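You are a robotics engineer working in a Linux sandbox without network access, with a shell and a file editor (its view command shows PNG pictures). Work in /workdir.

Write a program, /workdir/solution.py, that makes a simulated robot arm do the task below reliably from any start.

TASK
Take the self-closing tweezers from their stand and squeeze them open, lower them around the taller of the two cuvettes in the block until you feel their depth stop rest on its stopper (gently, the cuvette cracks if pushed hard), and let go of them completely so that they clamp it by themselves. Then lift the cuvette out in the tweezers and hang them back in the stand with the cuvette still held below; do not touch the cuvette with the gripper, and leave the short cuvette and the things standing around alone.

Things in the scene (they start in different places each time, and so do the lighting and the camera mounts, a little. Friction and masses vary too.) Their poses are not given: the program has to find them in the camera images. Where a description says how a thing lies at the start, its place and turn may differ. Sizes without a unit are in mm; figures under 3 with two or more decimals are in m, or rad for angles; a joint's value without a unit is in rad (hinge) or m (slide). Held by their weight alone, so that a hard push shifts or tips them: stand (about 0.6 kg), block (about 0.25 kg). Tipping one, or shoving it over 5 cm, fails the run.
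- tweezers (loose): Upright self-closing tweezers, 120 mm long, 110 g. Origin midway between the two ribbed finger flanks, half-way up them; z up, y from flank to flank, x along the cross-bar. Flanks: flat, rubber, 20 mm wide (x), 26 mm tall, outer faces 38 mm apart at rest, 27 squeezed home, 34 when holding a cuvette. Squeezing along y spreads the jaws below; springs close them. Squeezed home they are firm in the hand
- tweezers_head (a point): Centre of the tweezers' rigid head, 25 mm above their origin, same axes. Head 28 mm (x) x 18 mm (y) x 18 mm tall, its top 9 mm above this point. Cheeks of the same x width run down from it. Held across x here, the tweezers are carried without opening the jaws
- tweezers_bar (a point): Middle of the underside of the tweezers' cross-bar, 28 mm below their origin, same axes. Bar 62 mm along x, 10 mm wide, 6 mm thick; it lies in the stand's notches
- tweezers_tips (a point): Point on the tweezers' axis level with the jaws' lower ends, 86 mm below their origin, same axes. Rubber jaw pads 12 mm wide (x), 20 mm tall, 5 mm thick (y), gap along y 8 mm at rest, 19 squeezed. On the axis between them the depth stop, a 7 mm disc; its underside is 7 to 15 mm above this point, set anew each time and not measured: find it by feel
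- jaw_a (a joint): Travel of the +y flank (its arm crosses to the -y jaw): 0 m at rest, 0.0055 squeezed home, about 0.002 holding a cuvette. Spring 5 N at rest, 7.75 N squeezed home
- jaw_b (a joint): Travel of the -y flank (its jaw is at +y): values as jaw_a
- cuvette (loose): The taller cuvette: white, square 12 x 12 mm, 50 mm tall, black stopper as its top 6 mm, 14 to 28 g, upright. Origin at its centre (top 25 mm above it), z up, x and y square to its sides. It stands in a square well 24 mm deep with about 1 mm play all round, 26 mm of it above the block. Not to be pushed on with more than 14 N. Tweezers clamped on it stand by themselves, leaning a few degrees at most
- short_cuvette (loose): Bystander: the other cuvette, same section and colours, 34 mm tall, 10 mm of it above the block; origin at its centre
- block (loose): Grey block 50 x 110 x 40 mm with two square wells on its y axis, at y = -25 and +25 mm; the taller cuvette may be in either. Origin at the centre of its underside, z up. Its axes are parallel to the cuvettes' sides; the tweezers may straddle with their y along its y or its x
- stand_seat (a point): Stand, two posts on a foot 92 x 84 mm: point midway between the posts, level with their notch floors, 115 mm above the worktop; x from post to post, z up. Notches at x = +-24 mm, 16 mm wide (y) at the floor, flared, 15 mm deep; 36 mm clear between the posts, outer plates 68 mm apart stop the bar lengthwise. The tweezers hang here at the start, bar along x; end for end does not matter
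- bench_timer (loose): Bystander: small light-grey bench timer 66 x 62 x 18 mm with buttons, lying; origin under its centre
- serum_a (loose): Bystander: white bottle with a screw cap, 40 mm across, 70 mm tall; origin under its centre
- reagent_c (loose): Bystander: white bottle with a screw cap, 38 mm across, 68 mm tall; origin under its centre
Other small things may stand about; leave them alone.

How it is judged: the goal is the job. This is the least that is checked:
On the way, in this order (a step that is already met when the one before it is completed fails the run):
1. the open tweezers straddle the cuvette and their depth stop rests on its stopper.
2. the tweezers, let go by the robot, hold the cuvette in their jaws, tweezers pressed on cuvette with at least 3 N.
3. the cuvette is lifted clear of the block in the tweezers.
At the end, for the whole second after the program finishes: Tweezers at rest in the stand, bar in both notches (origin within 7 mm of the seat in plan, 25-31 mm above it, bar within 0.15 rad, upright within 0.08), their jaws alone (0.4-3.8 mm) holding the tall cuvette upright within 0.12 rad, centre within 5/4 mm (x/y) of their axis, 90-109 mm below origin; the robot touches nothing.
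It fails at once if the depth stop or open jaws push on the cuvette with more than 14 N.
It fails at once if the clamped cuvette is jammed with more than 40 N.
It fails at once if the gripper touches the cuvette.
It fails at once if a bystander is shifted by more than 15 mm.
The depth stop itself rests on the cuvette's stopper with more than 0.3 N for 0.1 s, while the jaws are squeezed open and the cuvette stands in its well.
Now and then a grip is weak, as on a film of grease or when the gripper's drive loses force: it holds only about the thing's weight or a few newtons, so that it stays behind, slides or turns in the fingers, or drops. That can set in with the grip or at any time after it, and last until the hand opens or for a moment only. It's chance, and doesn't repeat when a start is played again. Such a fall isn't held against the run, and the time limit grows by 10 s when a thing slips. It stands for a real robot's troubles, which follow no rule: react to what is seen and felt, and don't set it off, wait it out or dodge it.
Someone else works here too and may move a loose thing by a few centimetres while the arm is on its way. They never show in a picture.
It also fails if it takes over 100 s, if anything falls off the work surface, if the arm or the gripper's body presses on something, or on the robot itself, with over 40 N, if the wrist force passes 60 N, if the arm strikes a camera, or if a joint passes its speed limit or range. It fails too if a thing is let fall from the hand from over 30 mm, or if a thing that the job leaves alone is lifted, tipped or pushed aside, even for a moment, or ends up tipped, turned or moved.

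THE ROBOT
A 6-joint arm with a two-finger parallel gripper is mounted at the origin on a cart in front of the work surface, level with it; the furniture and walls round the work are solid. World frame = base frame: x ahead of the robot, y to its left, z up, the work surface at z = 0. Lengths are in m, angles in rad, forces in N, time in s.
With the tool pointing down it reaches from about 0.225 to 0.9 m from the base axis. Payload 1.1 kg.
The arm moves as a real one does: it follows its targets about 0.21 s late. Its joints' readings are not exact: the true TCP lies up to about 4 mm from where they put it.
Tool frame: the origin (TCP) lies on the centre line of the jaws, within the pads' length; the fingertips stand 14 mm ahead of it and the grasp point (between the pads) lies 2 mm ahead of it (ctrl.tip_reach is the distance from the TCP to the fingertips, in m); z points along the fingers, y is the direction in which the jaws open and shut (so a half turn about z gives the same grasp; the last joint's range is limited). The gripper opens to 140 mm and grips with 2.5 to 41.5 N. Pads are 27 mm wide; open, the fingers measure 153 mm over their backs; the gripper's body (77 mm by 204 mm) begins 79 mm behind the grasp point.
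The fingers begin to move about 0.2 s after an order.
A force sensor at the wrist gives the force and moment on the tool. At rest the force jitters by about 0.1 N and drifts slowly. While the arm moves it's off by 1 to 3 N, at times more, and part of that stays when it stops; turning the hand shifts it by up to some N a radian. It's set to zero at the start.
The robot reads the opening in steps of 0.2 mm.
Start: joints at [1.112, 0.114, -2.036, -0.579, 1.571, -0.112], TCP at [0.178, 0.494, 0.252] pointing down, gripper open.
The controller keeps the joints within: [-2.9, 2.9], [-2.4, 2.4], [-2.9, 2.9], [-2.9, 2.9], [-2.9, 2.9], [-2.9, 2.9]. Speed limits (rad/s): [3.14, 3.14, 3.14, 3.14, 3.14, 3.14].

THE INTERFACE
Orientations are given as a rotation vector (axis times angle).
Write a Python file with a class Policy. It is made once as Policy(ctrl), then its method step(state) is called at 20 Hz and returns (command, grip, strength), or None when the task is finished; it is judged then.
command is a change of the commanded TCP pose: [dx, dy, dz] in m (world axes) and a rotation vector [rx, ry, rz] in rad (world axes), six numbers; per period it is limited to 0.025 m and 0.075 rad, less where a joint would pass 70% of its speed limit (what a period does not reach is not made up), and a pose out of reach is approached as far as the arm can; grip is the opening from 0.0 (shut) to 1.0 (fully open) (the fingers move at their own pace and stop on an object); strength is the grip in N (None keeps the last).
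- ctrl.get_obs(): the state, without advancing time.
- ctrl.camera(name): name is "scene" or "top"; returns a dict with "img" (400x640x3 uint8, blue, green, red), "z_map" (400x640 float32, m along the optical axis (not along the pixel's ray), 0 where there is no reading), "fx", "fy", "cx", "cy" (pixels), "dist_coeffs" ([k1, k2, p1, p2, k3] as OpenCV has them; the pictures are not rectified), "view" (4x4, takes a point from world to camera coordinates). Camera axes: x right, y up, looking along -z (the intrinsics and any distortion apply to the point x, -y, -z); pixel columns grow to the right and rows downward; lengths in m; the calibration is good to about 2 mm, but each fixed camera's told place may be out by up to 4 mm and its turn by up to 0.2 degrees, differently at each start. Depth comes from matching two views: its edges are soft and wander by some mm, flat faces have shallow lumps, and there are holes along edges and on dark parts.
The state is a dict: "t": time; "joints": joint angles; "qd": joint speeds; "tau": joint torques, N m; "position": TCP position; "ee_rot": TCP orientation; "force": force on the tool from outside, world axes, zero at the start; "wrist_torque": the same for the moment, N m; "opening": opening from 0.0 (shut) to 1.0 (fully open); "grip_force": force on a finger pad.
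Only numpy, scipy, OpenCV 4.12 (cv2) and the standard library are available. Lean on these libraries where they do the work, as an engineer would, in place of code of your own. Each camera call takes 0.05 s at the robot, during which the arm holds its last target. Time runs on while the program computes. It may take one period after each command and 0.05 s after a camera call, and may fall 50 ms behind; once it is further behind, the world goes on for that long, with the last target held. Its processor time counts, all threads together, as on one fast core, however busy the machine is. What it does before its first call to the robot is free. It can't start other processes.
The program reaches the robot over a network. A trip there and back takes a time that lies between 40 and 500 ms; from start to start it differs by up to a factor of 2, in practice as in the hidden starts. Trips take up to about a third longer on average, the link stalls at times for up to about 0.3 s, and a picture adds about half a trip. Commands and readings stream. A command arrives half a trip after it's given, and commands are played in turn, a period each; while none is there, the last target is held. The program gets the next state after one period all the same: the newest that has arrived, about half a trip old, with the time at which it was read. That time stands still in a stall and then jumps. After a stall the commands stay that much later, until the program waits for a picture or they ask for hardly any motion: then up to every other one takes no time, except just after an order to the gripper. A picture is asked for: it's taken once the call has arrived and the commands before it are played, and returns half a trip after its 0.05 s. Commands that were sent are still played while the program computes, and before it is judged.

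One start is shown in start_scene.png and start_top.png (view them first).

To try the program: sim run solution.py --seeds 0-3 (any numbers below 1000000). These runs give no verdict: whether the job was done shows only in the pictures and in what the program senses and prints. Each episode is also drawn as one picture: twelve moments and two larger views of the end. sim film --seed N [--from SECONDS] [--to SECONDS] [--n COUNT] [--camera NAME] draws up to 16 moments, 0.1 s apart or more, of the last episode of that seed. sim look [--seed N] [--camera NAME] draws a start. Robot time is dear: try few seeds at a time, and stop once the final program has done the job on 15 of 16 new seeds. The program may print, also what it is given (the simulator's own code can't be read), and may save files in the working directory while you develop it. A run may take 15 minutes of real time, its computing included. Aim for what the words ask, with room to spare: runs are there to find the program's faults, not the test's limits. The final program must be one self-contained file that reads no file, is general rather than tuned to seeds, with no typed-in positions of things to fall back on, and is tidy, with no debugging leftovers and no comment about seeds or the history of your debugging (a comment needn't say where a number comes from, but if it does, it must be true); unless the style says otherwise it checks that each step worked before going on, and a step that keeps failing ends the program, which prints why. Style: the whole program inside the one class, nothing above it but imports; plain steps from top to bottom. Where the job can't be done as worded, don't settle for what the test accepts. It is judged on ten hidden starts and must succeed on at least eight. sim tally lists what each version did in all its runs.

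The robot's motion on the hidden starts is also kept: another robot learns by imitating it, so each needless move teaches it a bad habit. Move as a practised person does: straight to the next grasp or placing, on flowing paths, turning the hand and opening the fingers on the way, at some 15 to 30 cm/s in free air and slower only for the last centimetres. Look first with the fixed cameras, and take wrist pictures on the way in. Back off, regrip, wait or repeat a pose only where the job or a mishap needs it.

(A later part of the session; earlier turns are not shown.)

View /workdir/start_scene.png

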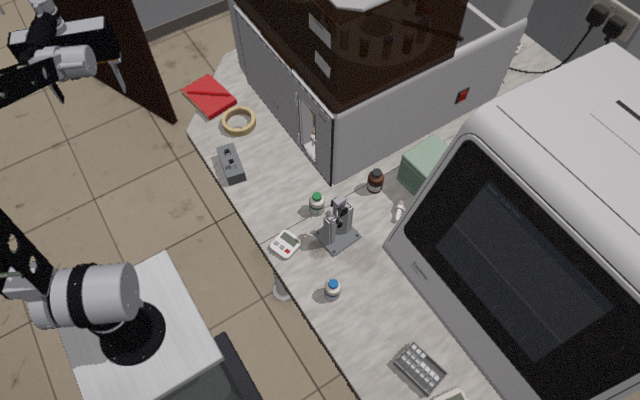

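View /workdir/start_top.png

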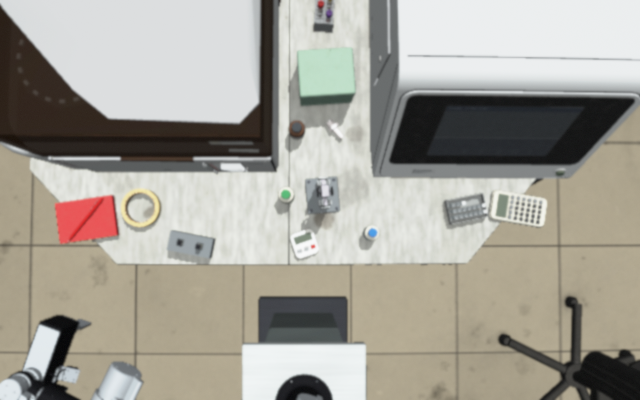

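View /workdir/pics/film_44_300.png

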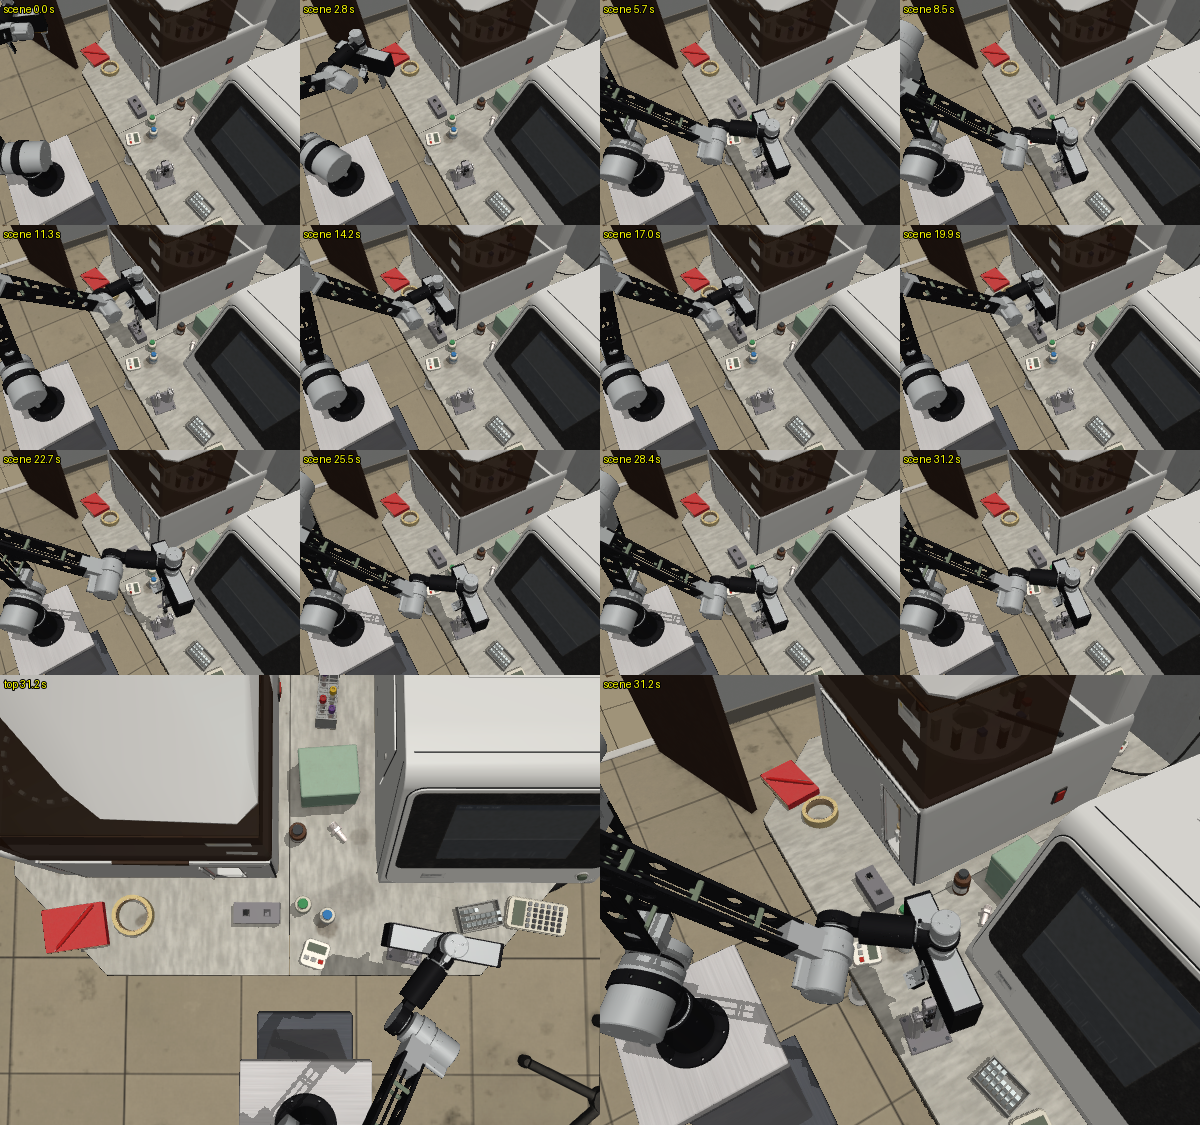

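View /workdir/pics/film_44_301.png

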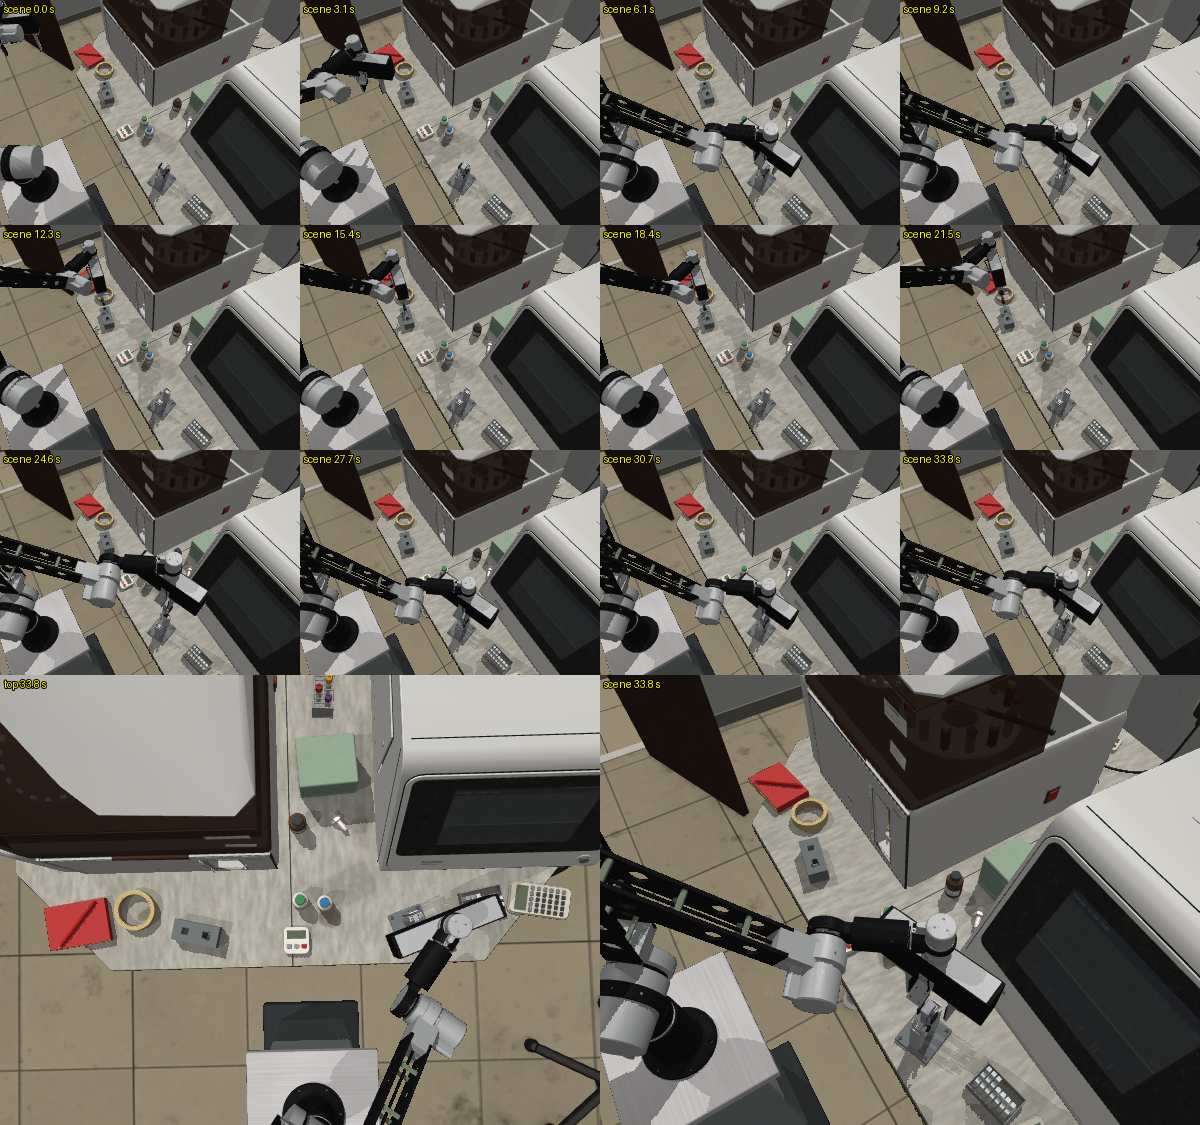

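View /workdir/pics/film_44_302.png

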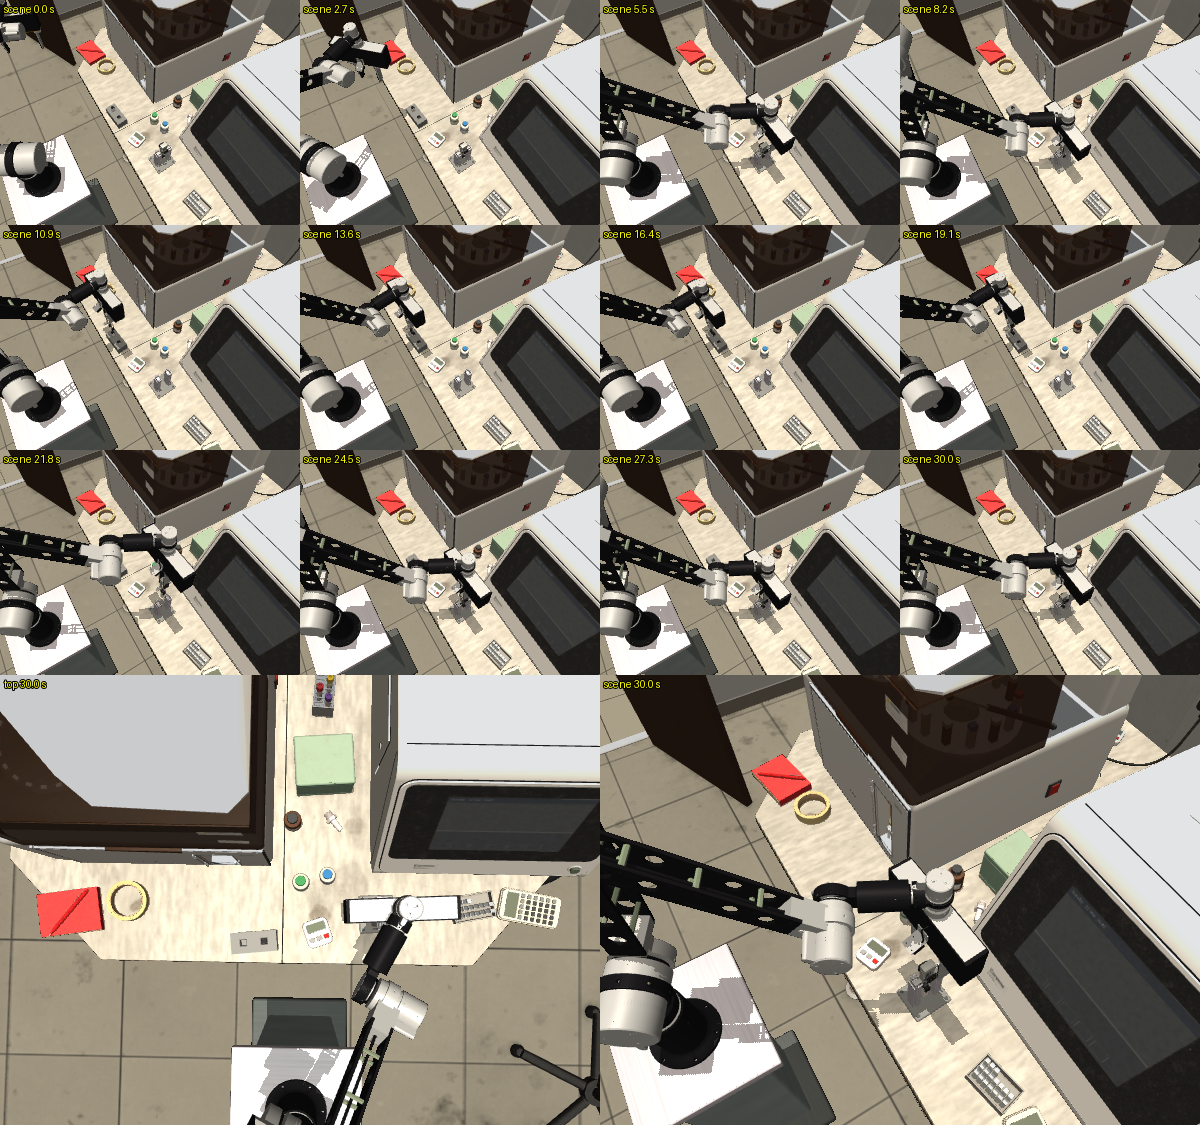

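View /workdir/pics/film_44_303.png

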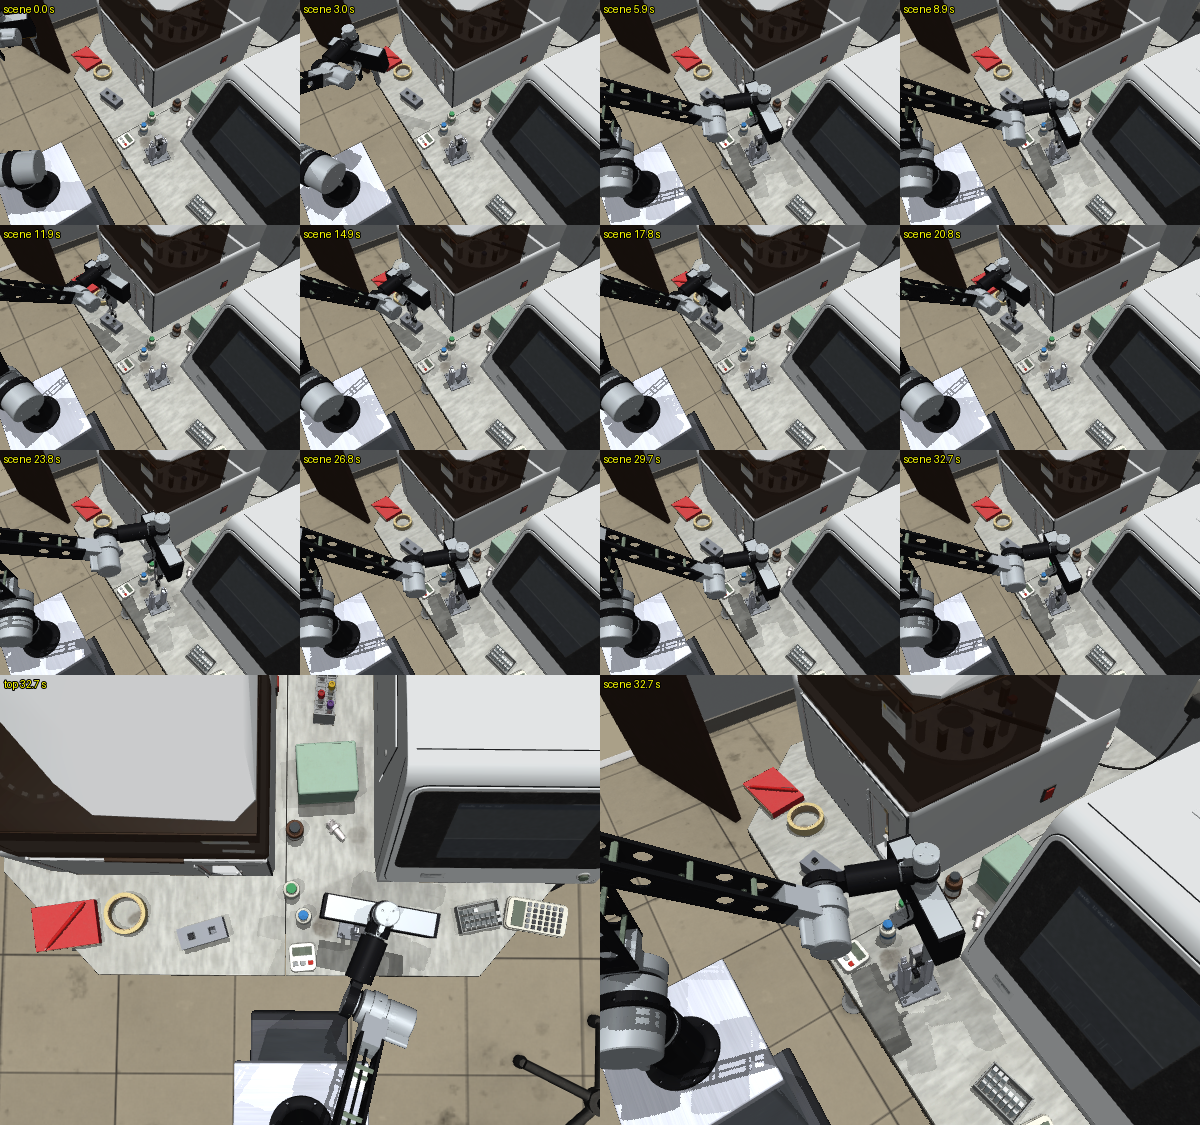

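```bash
cd /workdir && sim run solution.py --seeds 304-307
```

```text
seed 304: ran (30.78 s, 1.02 s of it while the program computed)
  peaks (forces smoothed over 0.04 s; joint_speed as a share of its limit): {'wrist_N': 6.94, 'joint_speed': 0.18}
  printed:
    Done: the tweezers hang in the stand and hold the tall cuvette.
seed 305: ran (32.12 s, 1.05 s of it while the program computed)
  peaks (forces smoothed over 0.04 s; joint_speed as a share of its limit): {'wrist_N': 6.19, 'joint_speed': 0.25}
  printed:
    Done: the tweezers hang in the stand and hold the tall cuvette.
seed 306: ran (33.29 s, 1.11 s of it while the program computed)
  peaks (forces smoothed over 0.04 s; joint_speed as a share of its limit): {'wrist_N': 6.24, 'joint_speed': 0.35}
  printed:
    Done: the tweezers hang in the stand and hold the tall cuvette.
seed 307: ran (28.82 s, 1.13 s of it while the program computed)
  peaks (forces smoothed over 0.04 s; joint_speed as a share of its limit): {'wrist_N': 7.03, 'joint_speed': 0.2}
  printed:
    Done: the tweezers hang in the stand and hold the tall cuvette.
seed 304 drawn, picture: /workdir/pics/film_48_304.png
seed 305 drawn, picture: /workdir/pics/film_48_305.png
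seed 306 drawn, picture: /workdir/pics/film_48_306.png
seed 307 drawn, picture: /workdir/pics/film_48_307.png
4 run
```

```bash
cd /workdir && sim run solution.py --seeds 308-311
```

```text
seed 308: ran (29.49 s, 1.04 s of it while the program computed)
  peaks (forces smoothed over 0.04 s; joint_speed as a share of its limit): {'wrist_N': 5.94, 'joint_speed': 0.24}
  printed:
    Done: the tweezers hang in the stand and hold the tall cuvette.
seed 309: ran (27.07 s, 1.2 s of it while the program computed)
  peaks (forces smoothed over 0.04 s; joint_speed as a share of its limit): {'wrist_N': 5.74, 'joint_speed': 0.19}
  printed:
    Done: the tweezers hang in the stand and hold the tall cuvette.
seed 310: ran (31.81 s, 1.16 s of it while the program computed)
  peaks (forces smoothed over 0.04 s; joint_speed as a share of its limit): {'wrist_N': 6.14, 'joint_speed': 0.21}
  printed:
    Done: the tweezers hang in the stand and hold the tall cuvette.
seed 311: ran (29.53 s, 0.99 s of it while the program computed)
  peaks (forces smoothed over 0.04 s; joint_speed as a share of its limit): {'wrist_N': 6.34, 'joint_speed': 0.17}
  printed:
    Done: the tweezers hang in the stand and hold the tall cuvette.
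seed 308 drawn, picture: /workdir/pics/film_52_308.png
seed 309 drawn, picture: /workdir/pics/film_52_309.png
seed 310 drawn, picture: /workdir/pics/film_52_310.png
seed 311 drawn, picture: /workdir/pics/film_52_311.png
4 run
```

```bash
cd /workdir && sim run solution.py --seeds 312-315; sim tally | tail -3
```

```text
seed 312: ran (34.23 s, 1.1 s of it while the program computed)
  peaks (forces smoothed over 0.04 s; joint_speed as a share of its limit): {'wrist_N': 6.47, 'joint_speed': 0.25}
  printed:
    Done: the tweezers hang in the stand and hold the tall cuvette.
seed 313: ran (30.42 s, 1.27 s of it while the program computed)
  peaks (forces smoothed over 0.04 s; joint_speed as a share of its limit): {'wrist_N': 6.39, 'joint_speed': 0.25}
  printed:
    Done: the tweezers hang in the stand and hold the tall cuvette.
seed 314: ran (31.97 s, 1.18 s of it while the program computed)
  peaks (forces smoothed over 0.04 s; joint_speed as a share of its limit): {'wrist_N': 6.49, 'joint_speed': 0.23}
  printed:
    Done: the tweezers hang in the stand and hold the tall cuvette.
seed 315: ran (32.29 s, 1.08 s of it while the program computed)
  peaks (forces smoothed over 0.04 s; joint_speed as a share of its limit): {'wrist_N': 7.21, 'joint_speed': 0.2}
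  printed:
    Done: the tweezers hang in the stand and hold the tall cuvette.
seed 312 drawn, picture: /workdir/pics/film_56_312.png
seed 313 drawn, picture: /workdir/pics/film_56_313.png
seed 314 drawn, picture: /workdir/pics/film_56_314.png
seed 315 drawn, picture: /workdir/pics/film_56_315.png
4 run
version 8, dbg.py: 8 runs, on seeds 111,200-206; peak wrist force 11 N, highest fall 1 mm, largest shift of a thing to be left alone 0 mm
version 9, flt.py: 3 runs, on seeds 123,203,205; peak wrist force 7 N, highest fall 1 mm, largest shift of a thing to be left alone 1 mm
version 10, solution.py as it stands: 16 runs, on seeds 300-315; peak wrist force 7 N, highest fall 1 mm, largest shift of a thing to be left alone 0 mm
```

```bash
cd /workdir && cat > ends.py <<'E'
import cv2, glob, numpy as np
for part, seeds in enumerate((range(300,304), range(304,308), range(308,312), range(312,316))):
    tiles=[]
    for s in seeds:
        im=cv2.imread(glob.glob(f'pics/film_*_{s}.png')[0])
        c=im[815:1115,760:1060]
        c=cv2.resize(c,None,fx=2.6,fy=2.6,interpolation=cv2.INTER_CUBIC)
        cv2.putText(c,str(s),(10,40),0,1.2,(0,255,255),2)
        tiles.append(c)
    cv2.imwrite(f'ends{part}.png',np.vstack([np.hstack(tiles[:2]),np.hstack(tiles[2:])]))
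E
python3 ends.py
```

View /workdir/ends1.png

View /workdir/ends2.png

View /workdir/ends3.png

View /workdir/ends0.png

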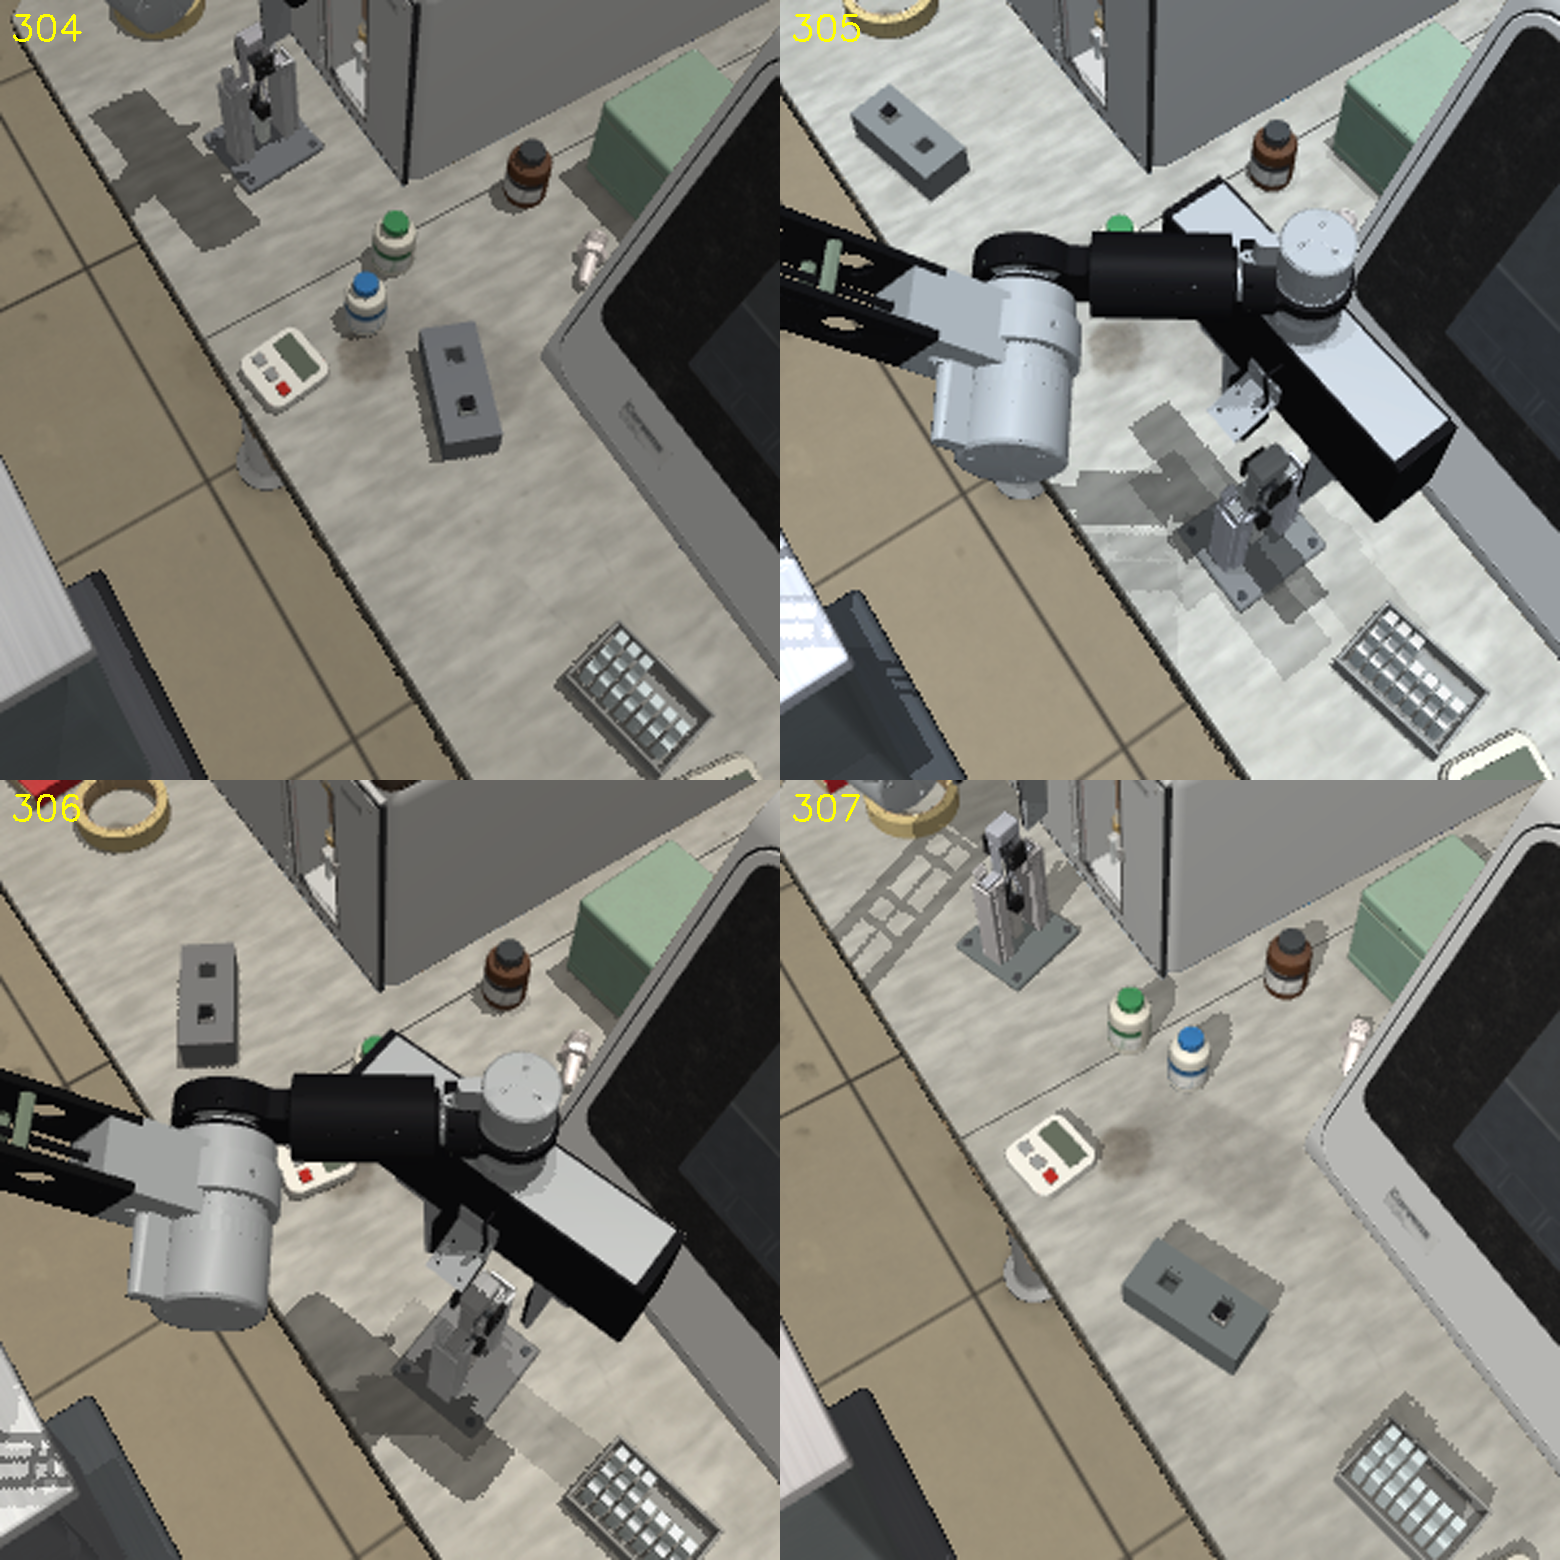

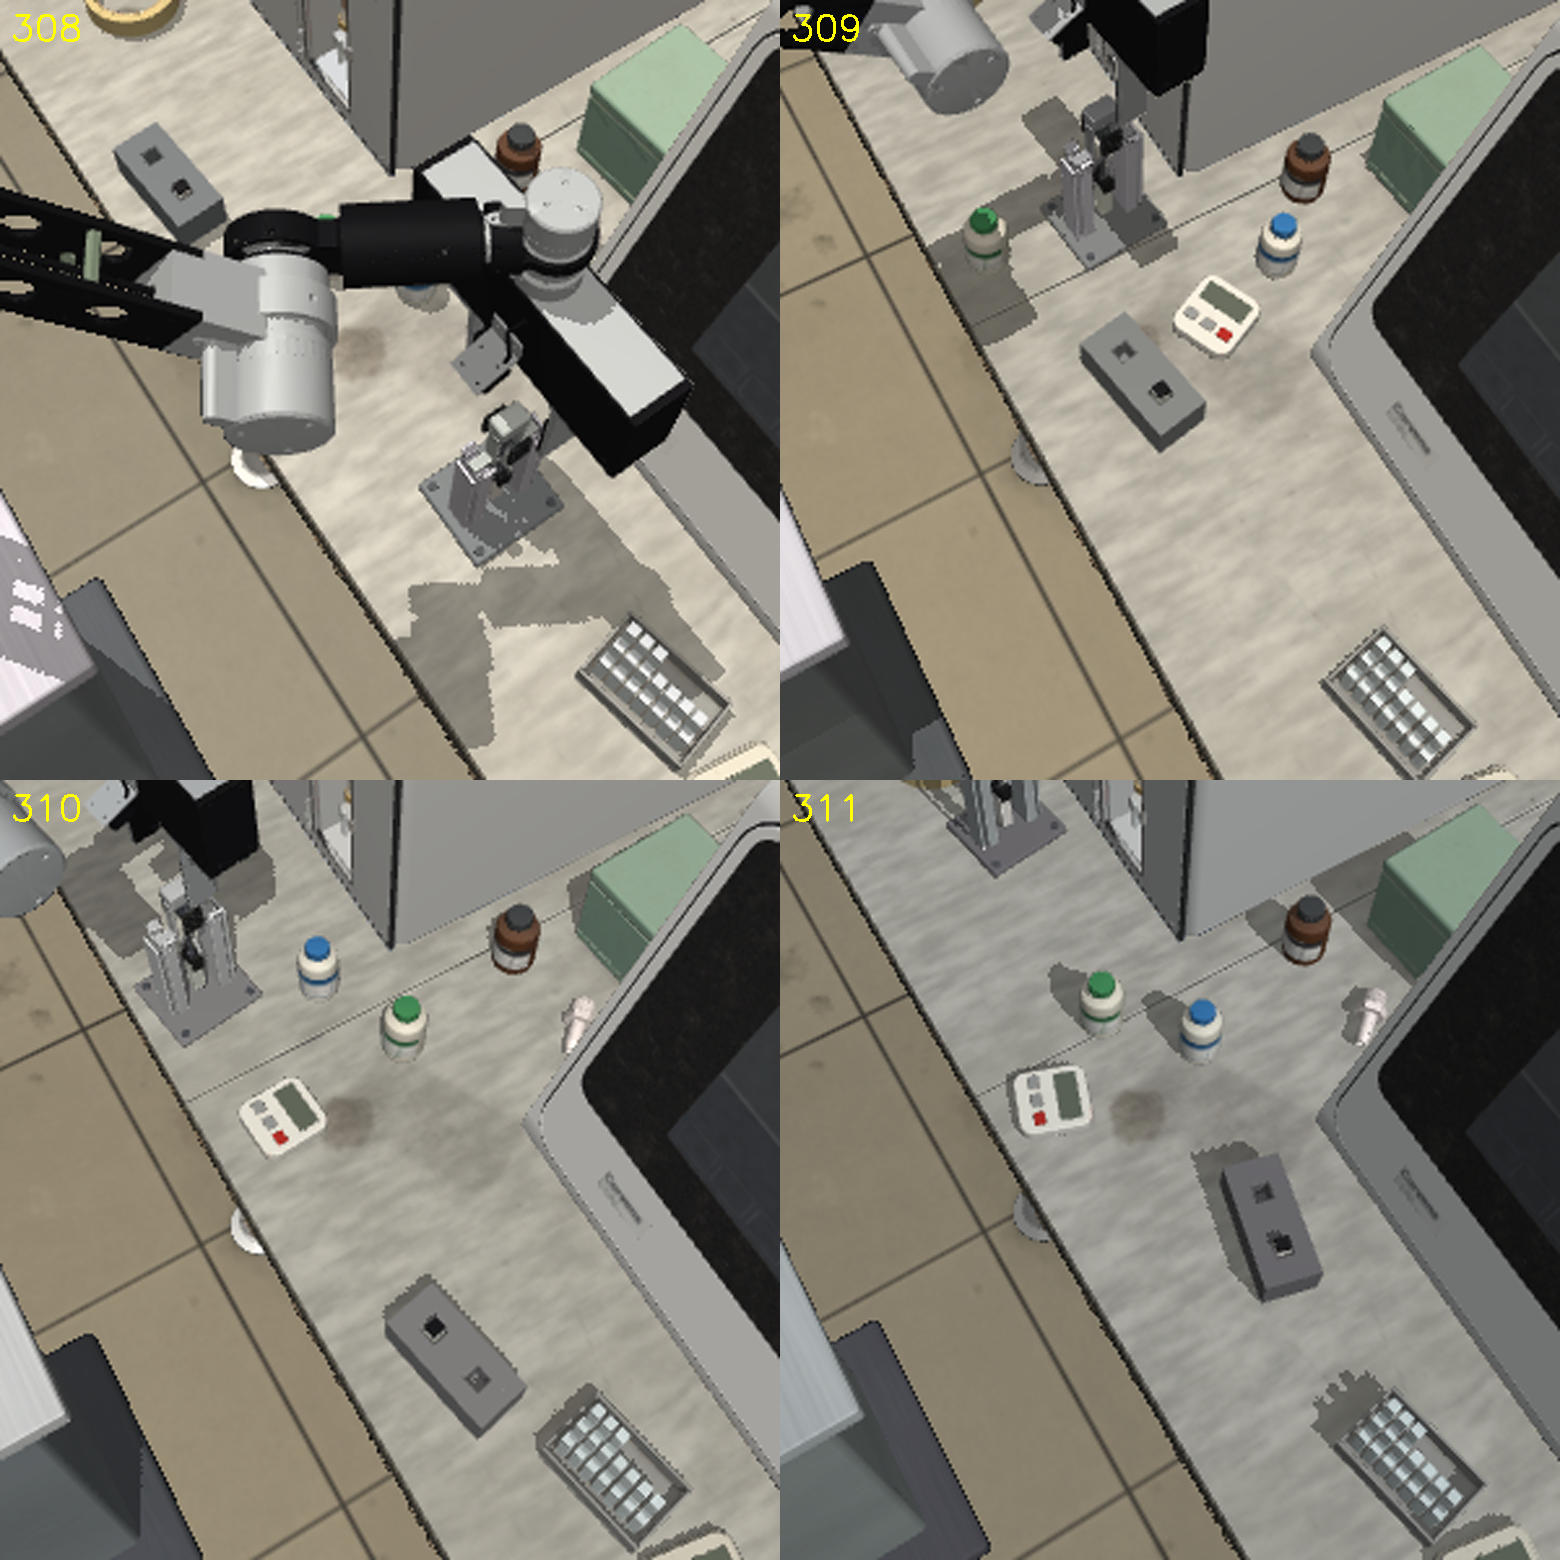

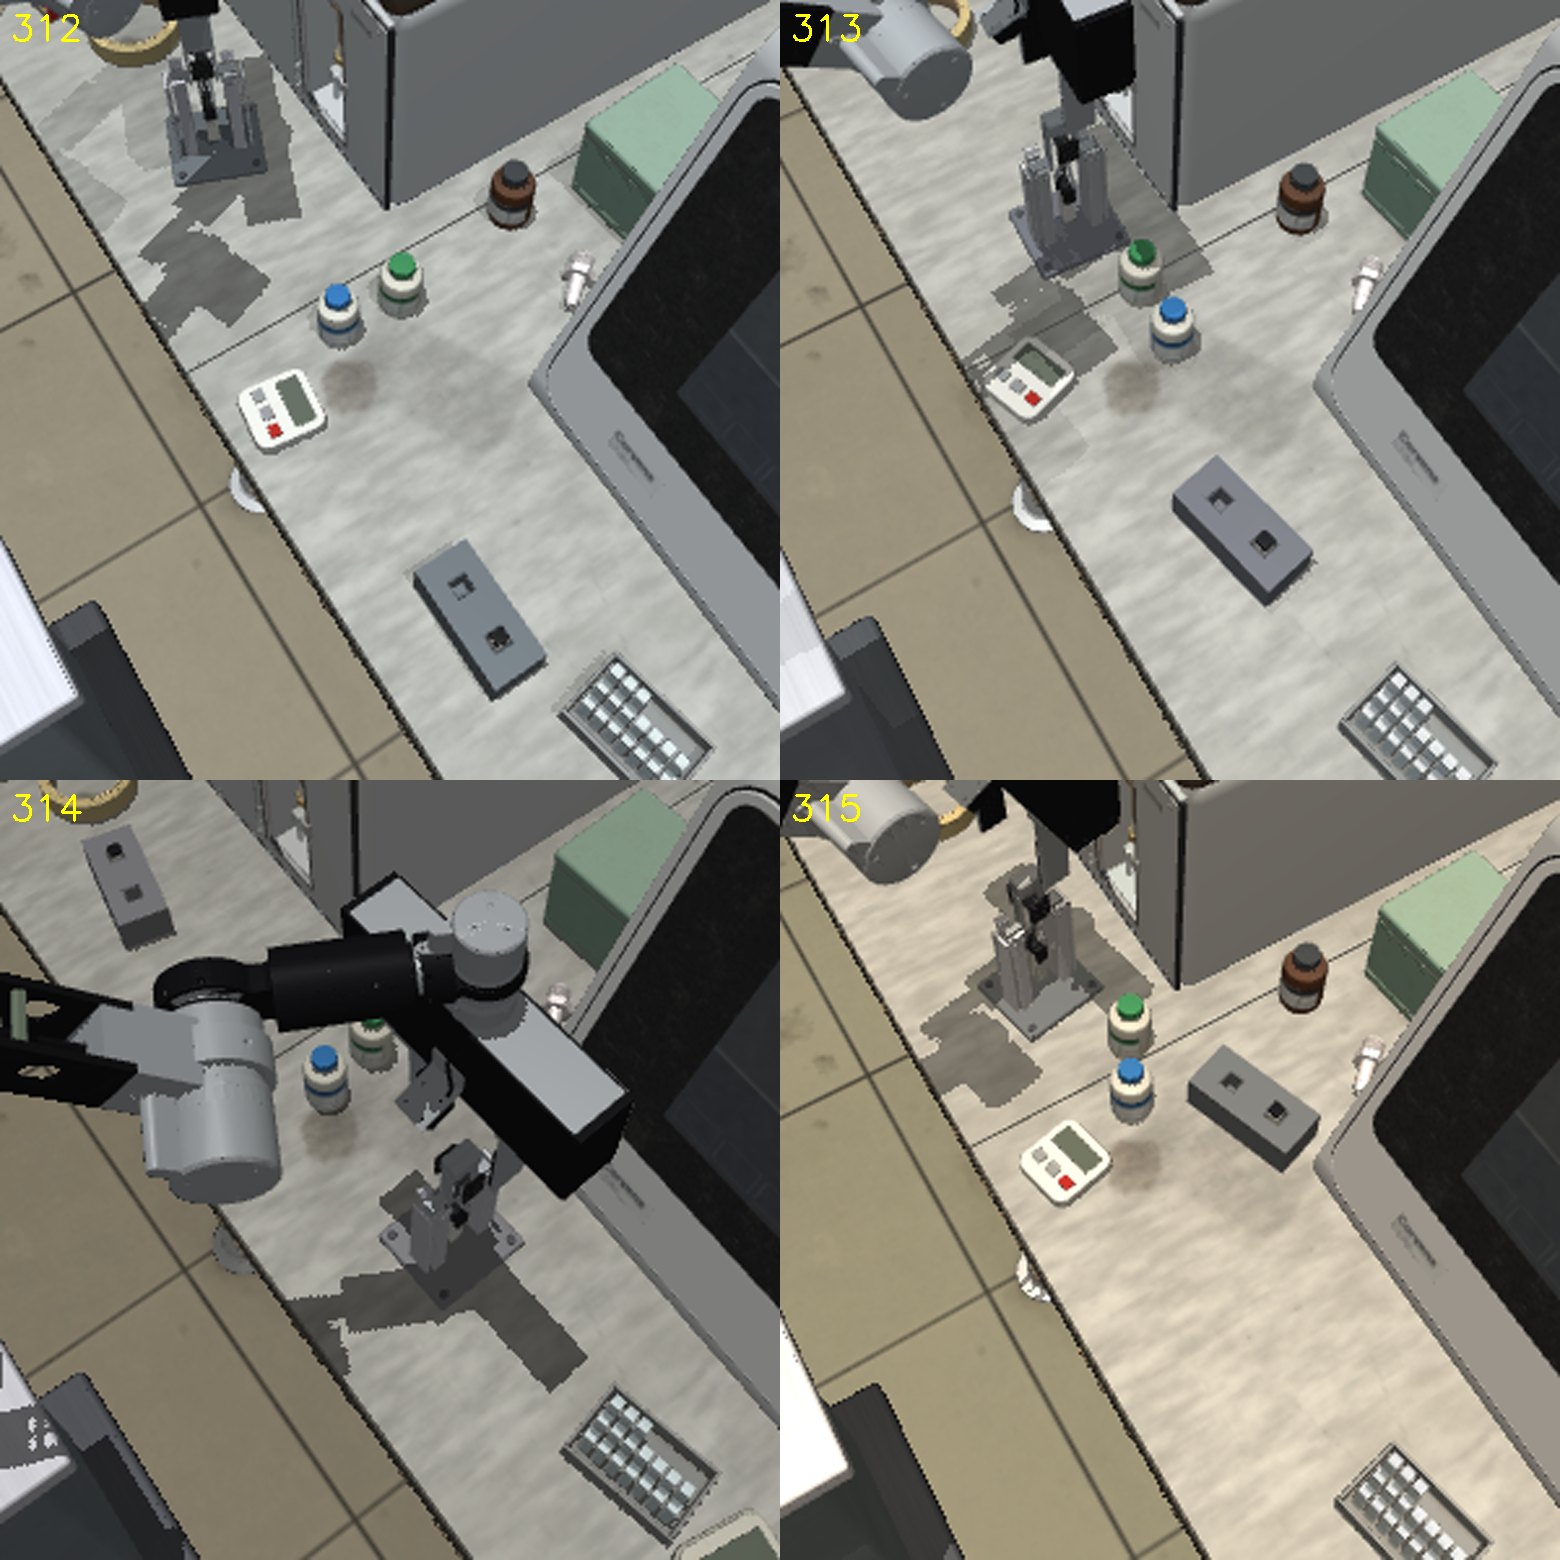

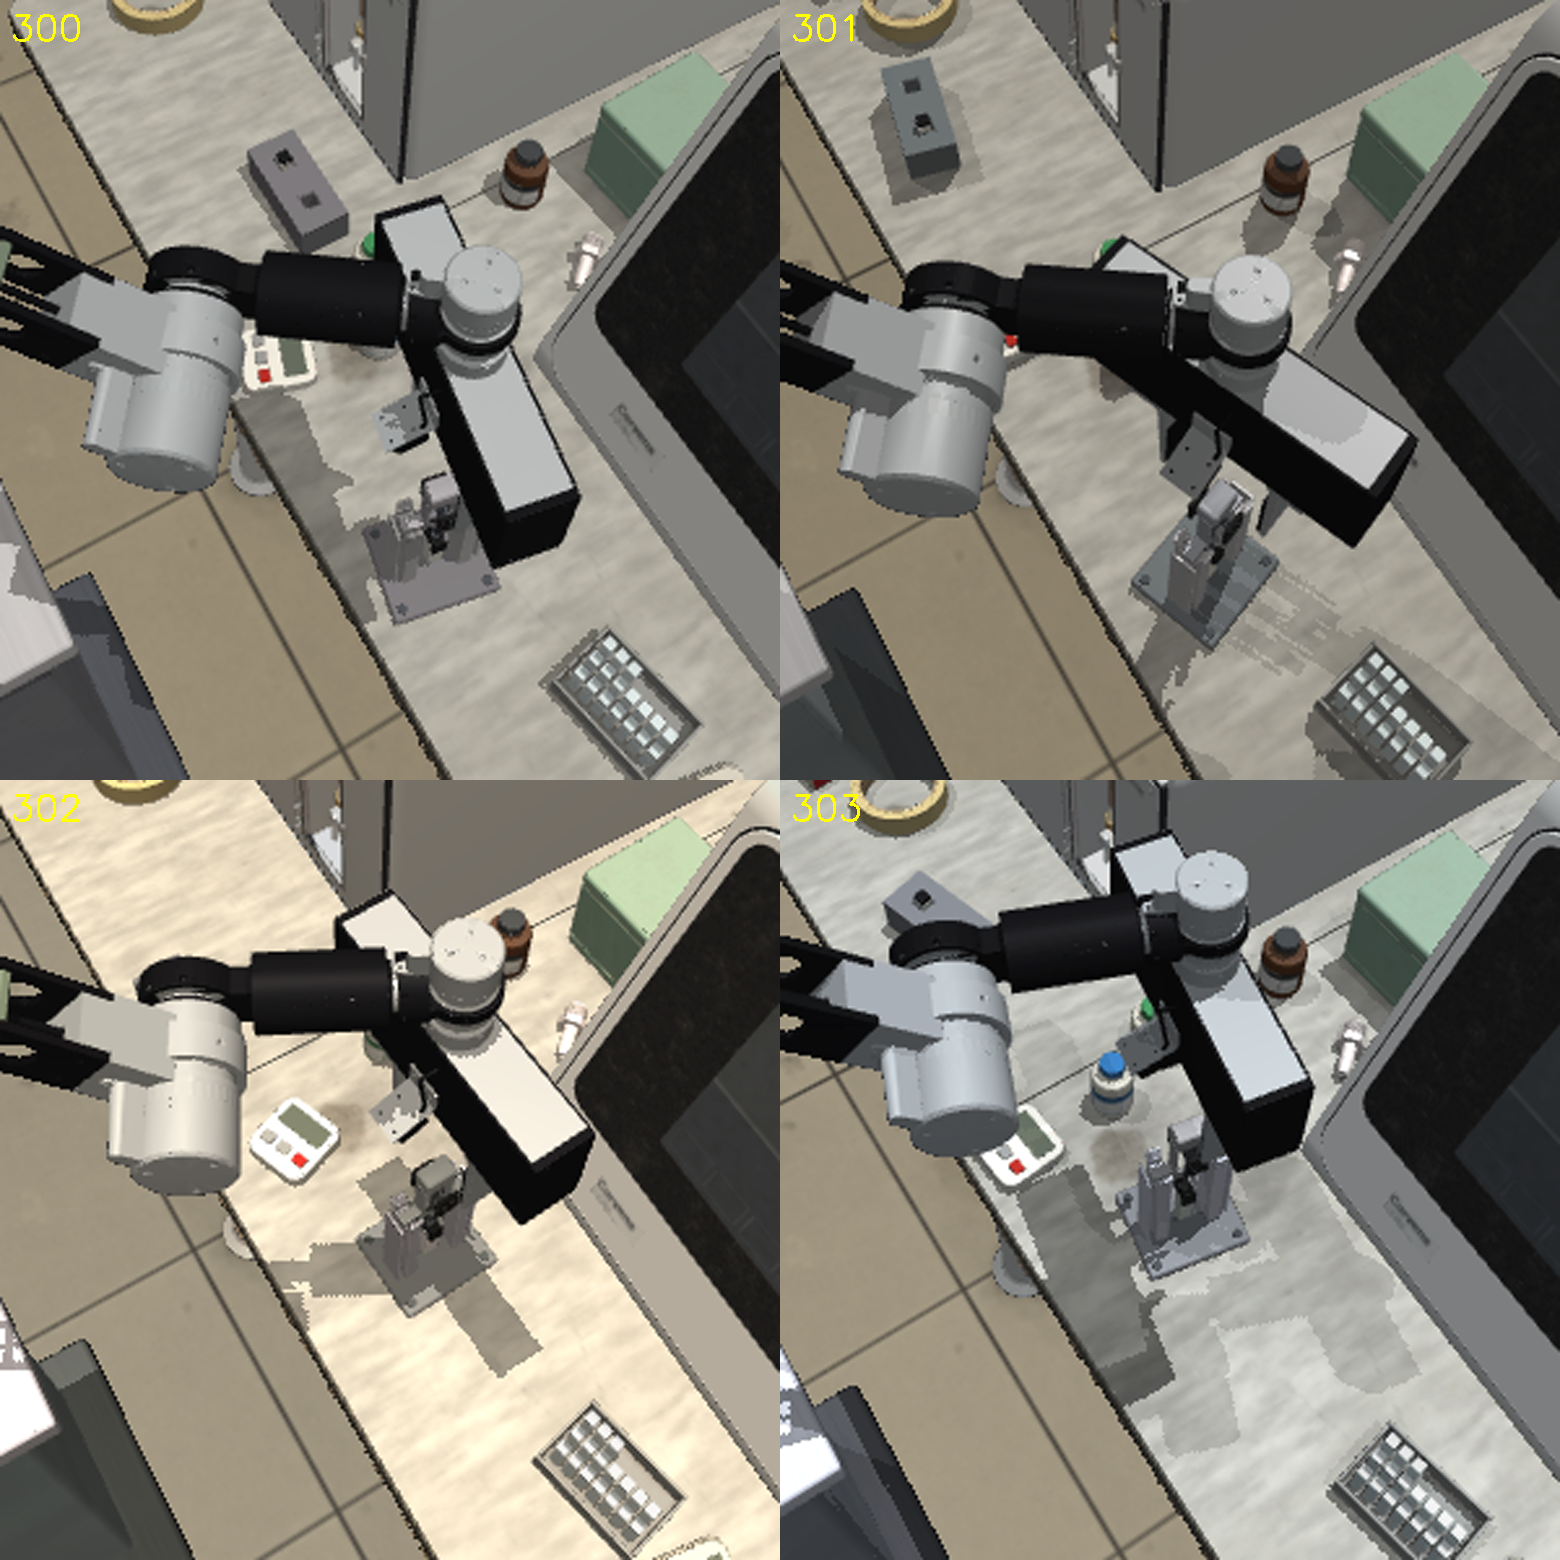

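```bash
cd /workdir && python3 -c "
import cv2,glob
im=cv2.imread(glob.glob('pics/film_*_311.png')[0])
cv2.imwrite('e311.png',cv2.resize(im[730:890,770:930],None,fx=5,fy=5,interpolation=cv2.INTER_CUBIC))"; grep -n -i -e seed -e debug -e 'open(' solution.py; awk 'length>120' solution.py | wc -l; wc -l solution.py; sim tally | tail -1
```

View /workdir/e311.png

```text
0
747 solution.py
version 10, solution.py as it stands: 16 runs, on seeds 300-315; peak wrist force 7 N, highest fall 1 mm, largest shift of a thing to be left alone 0 mm
```

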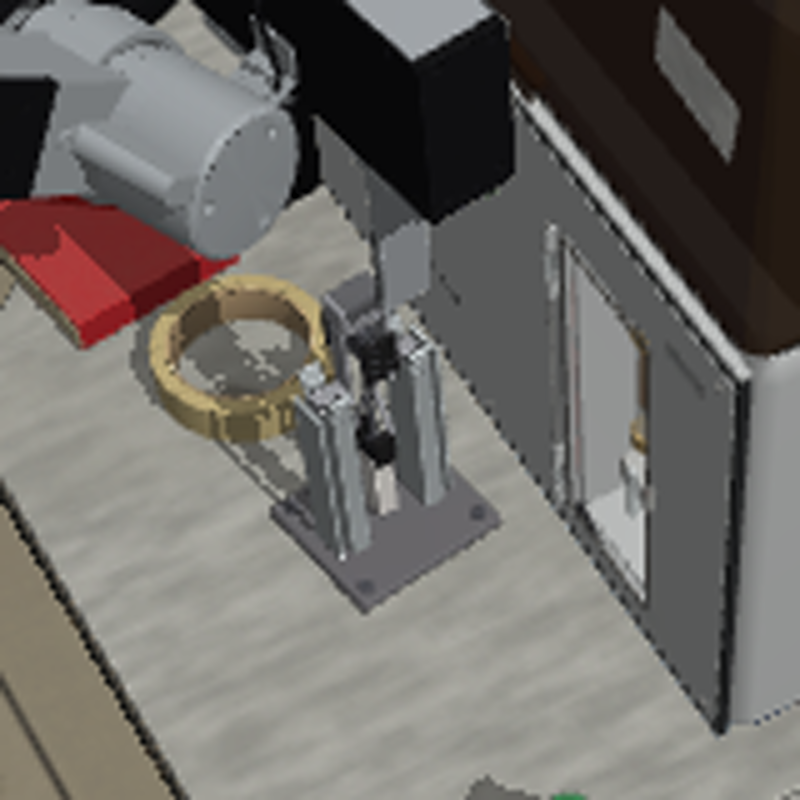

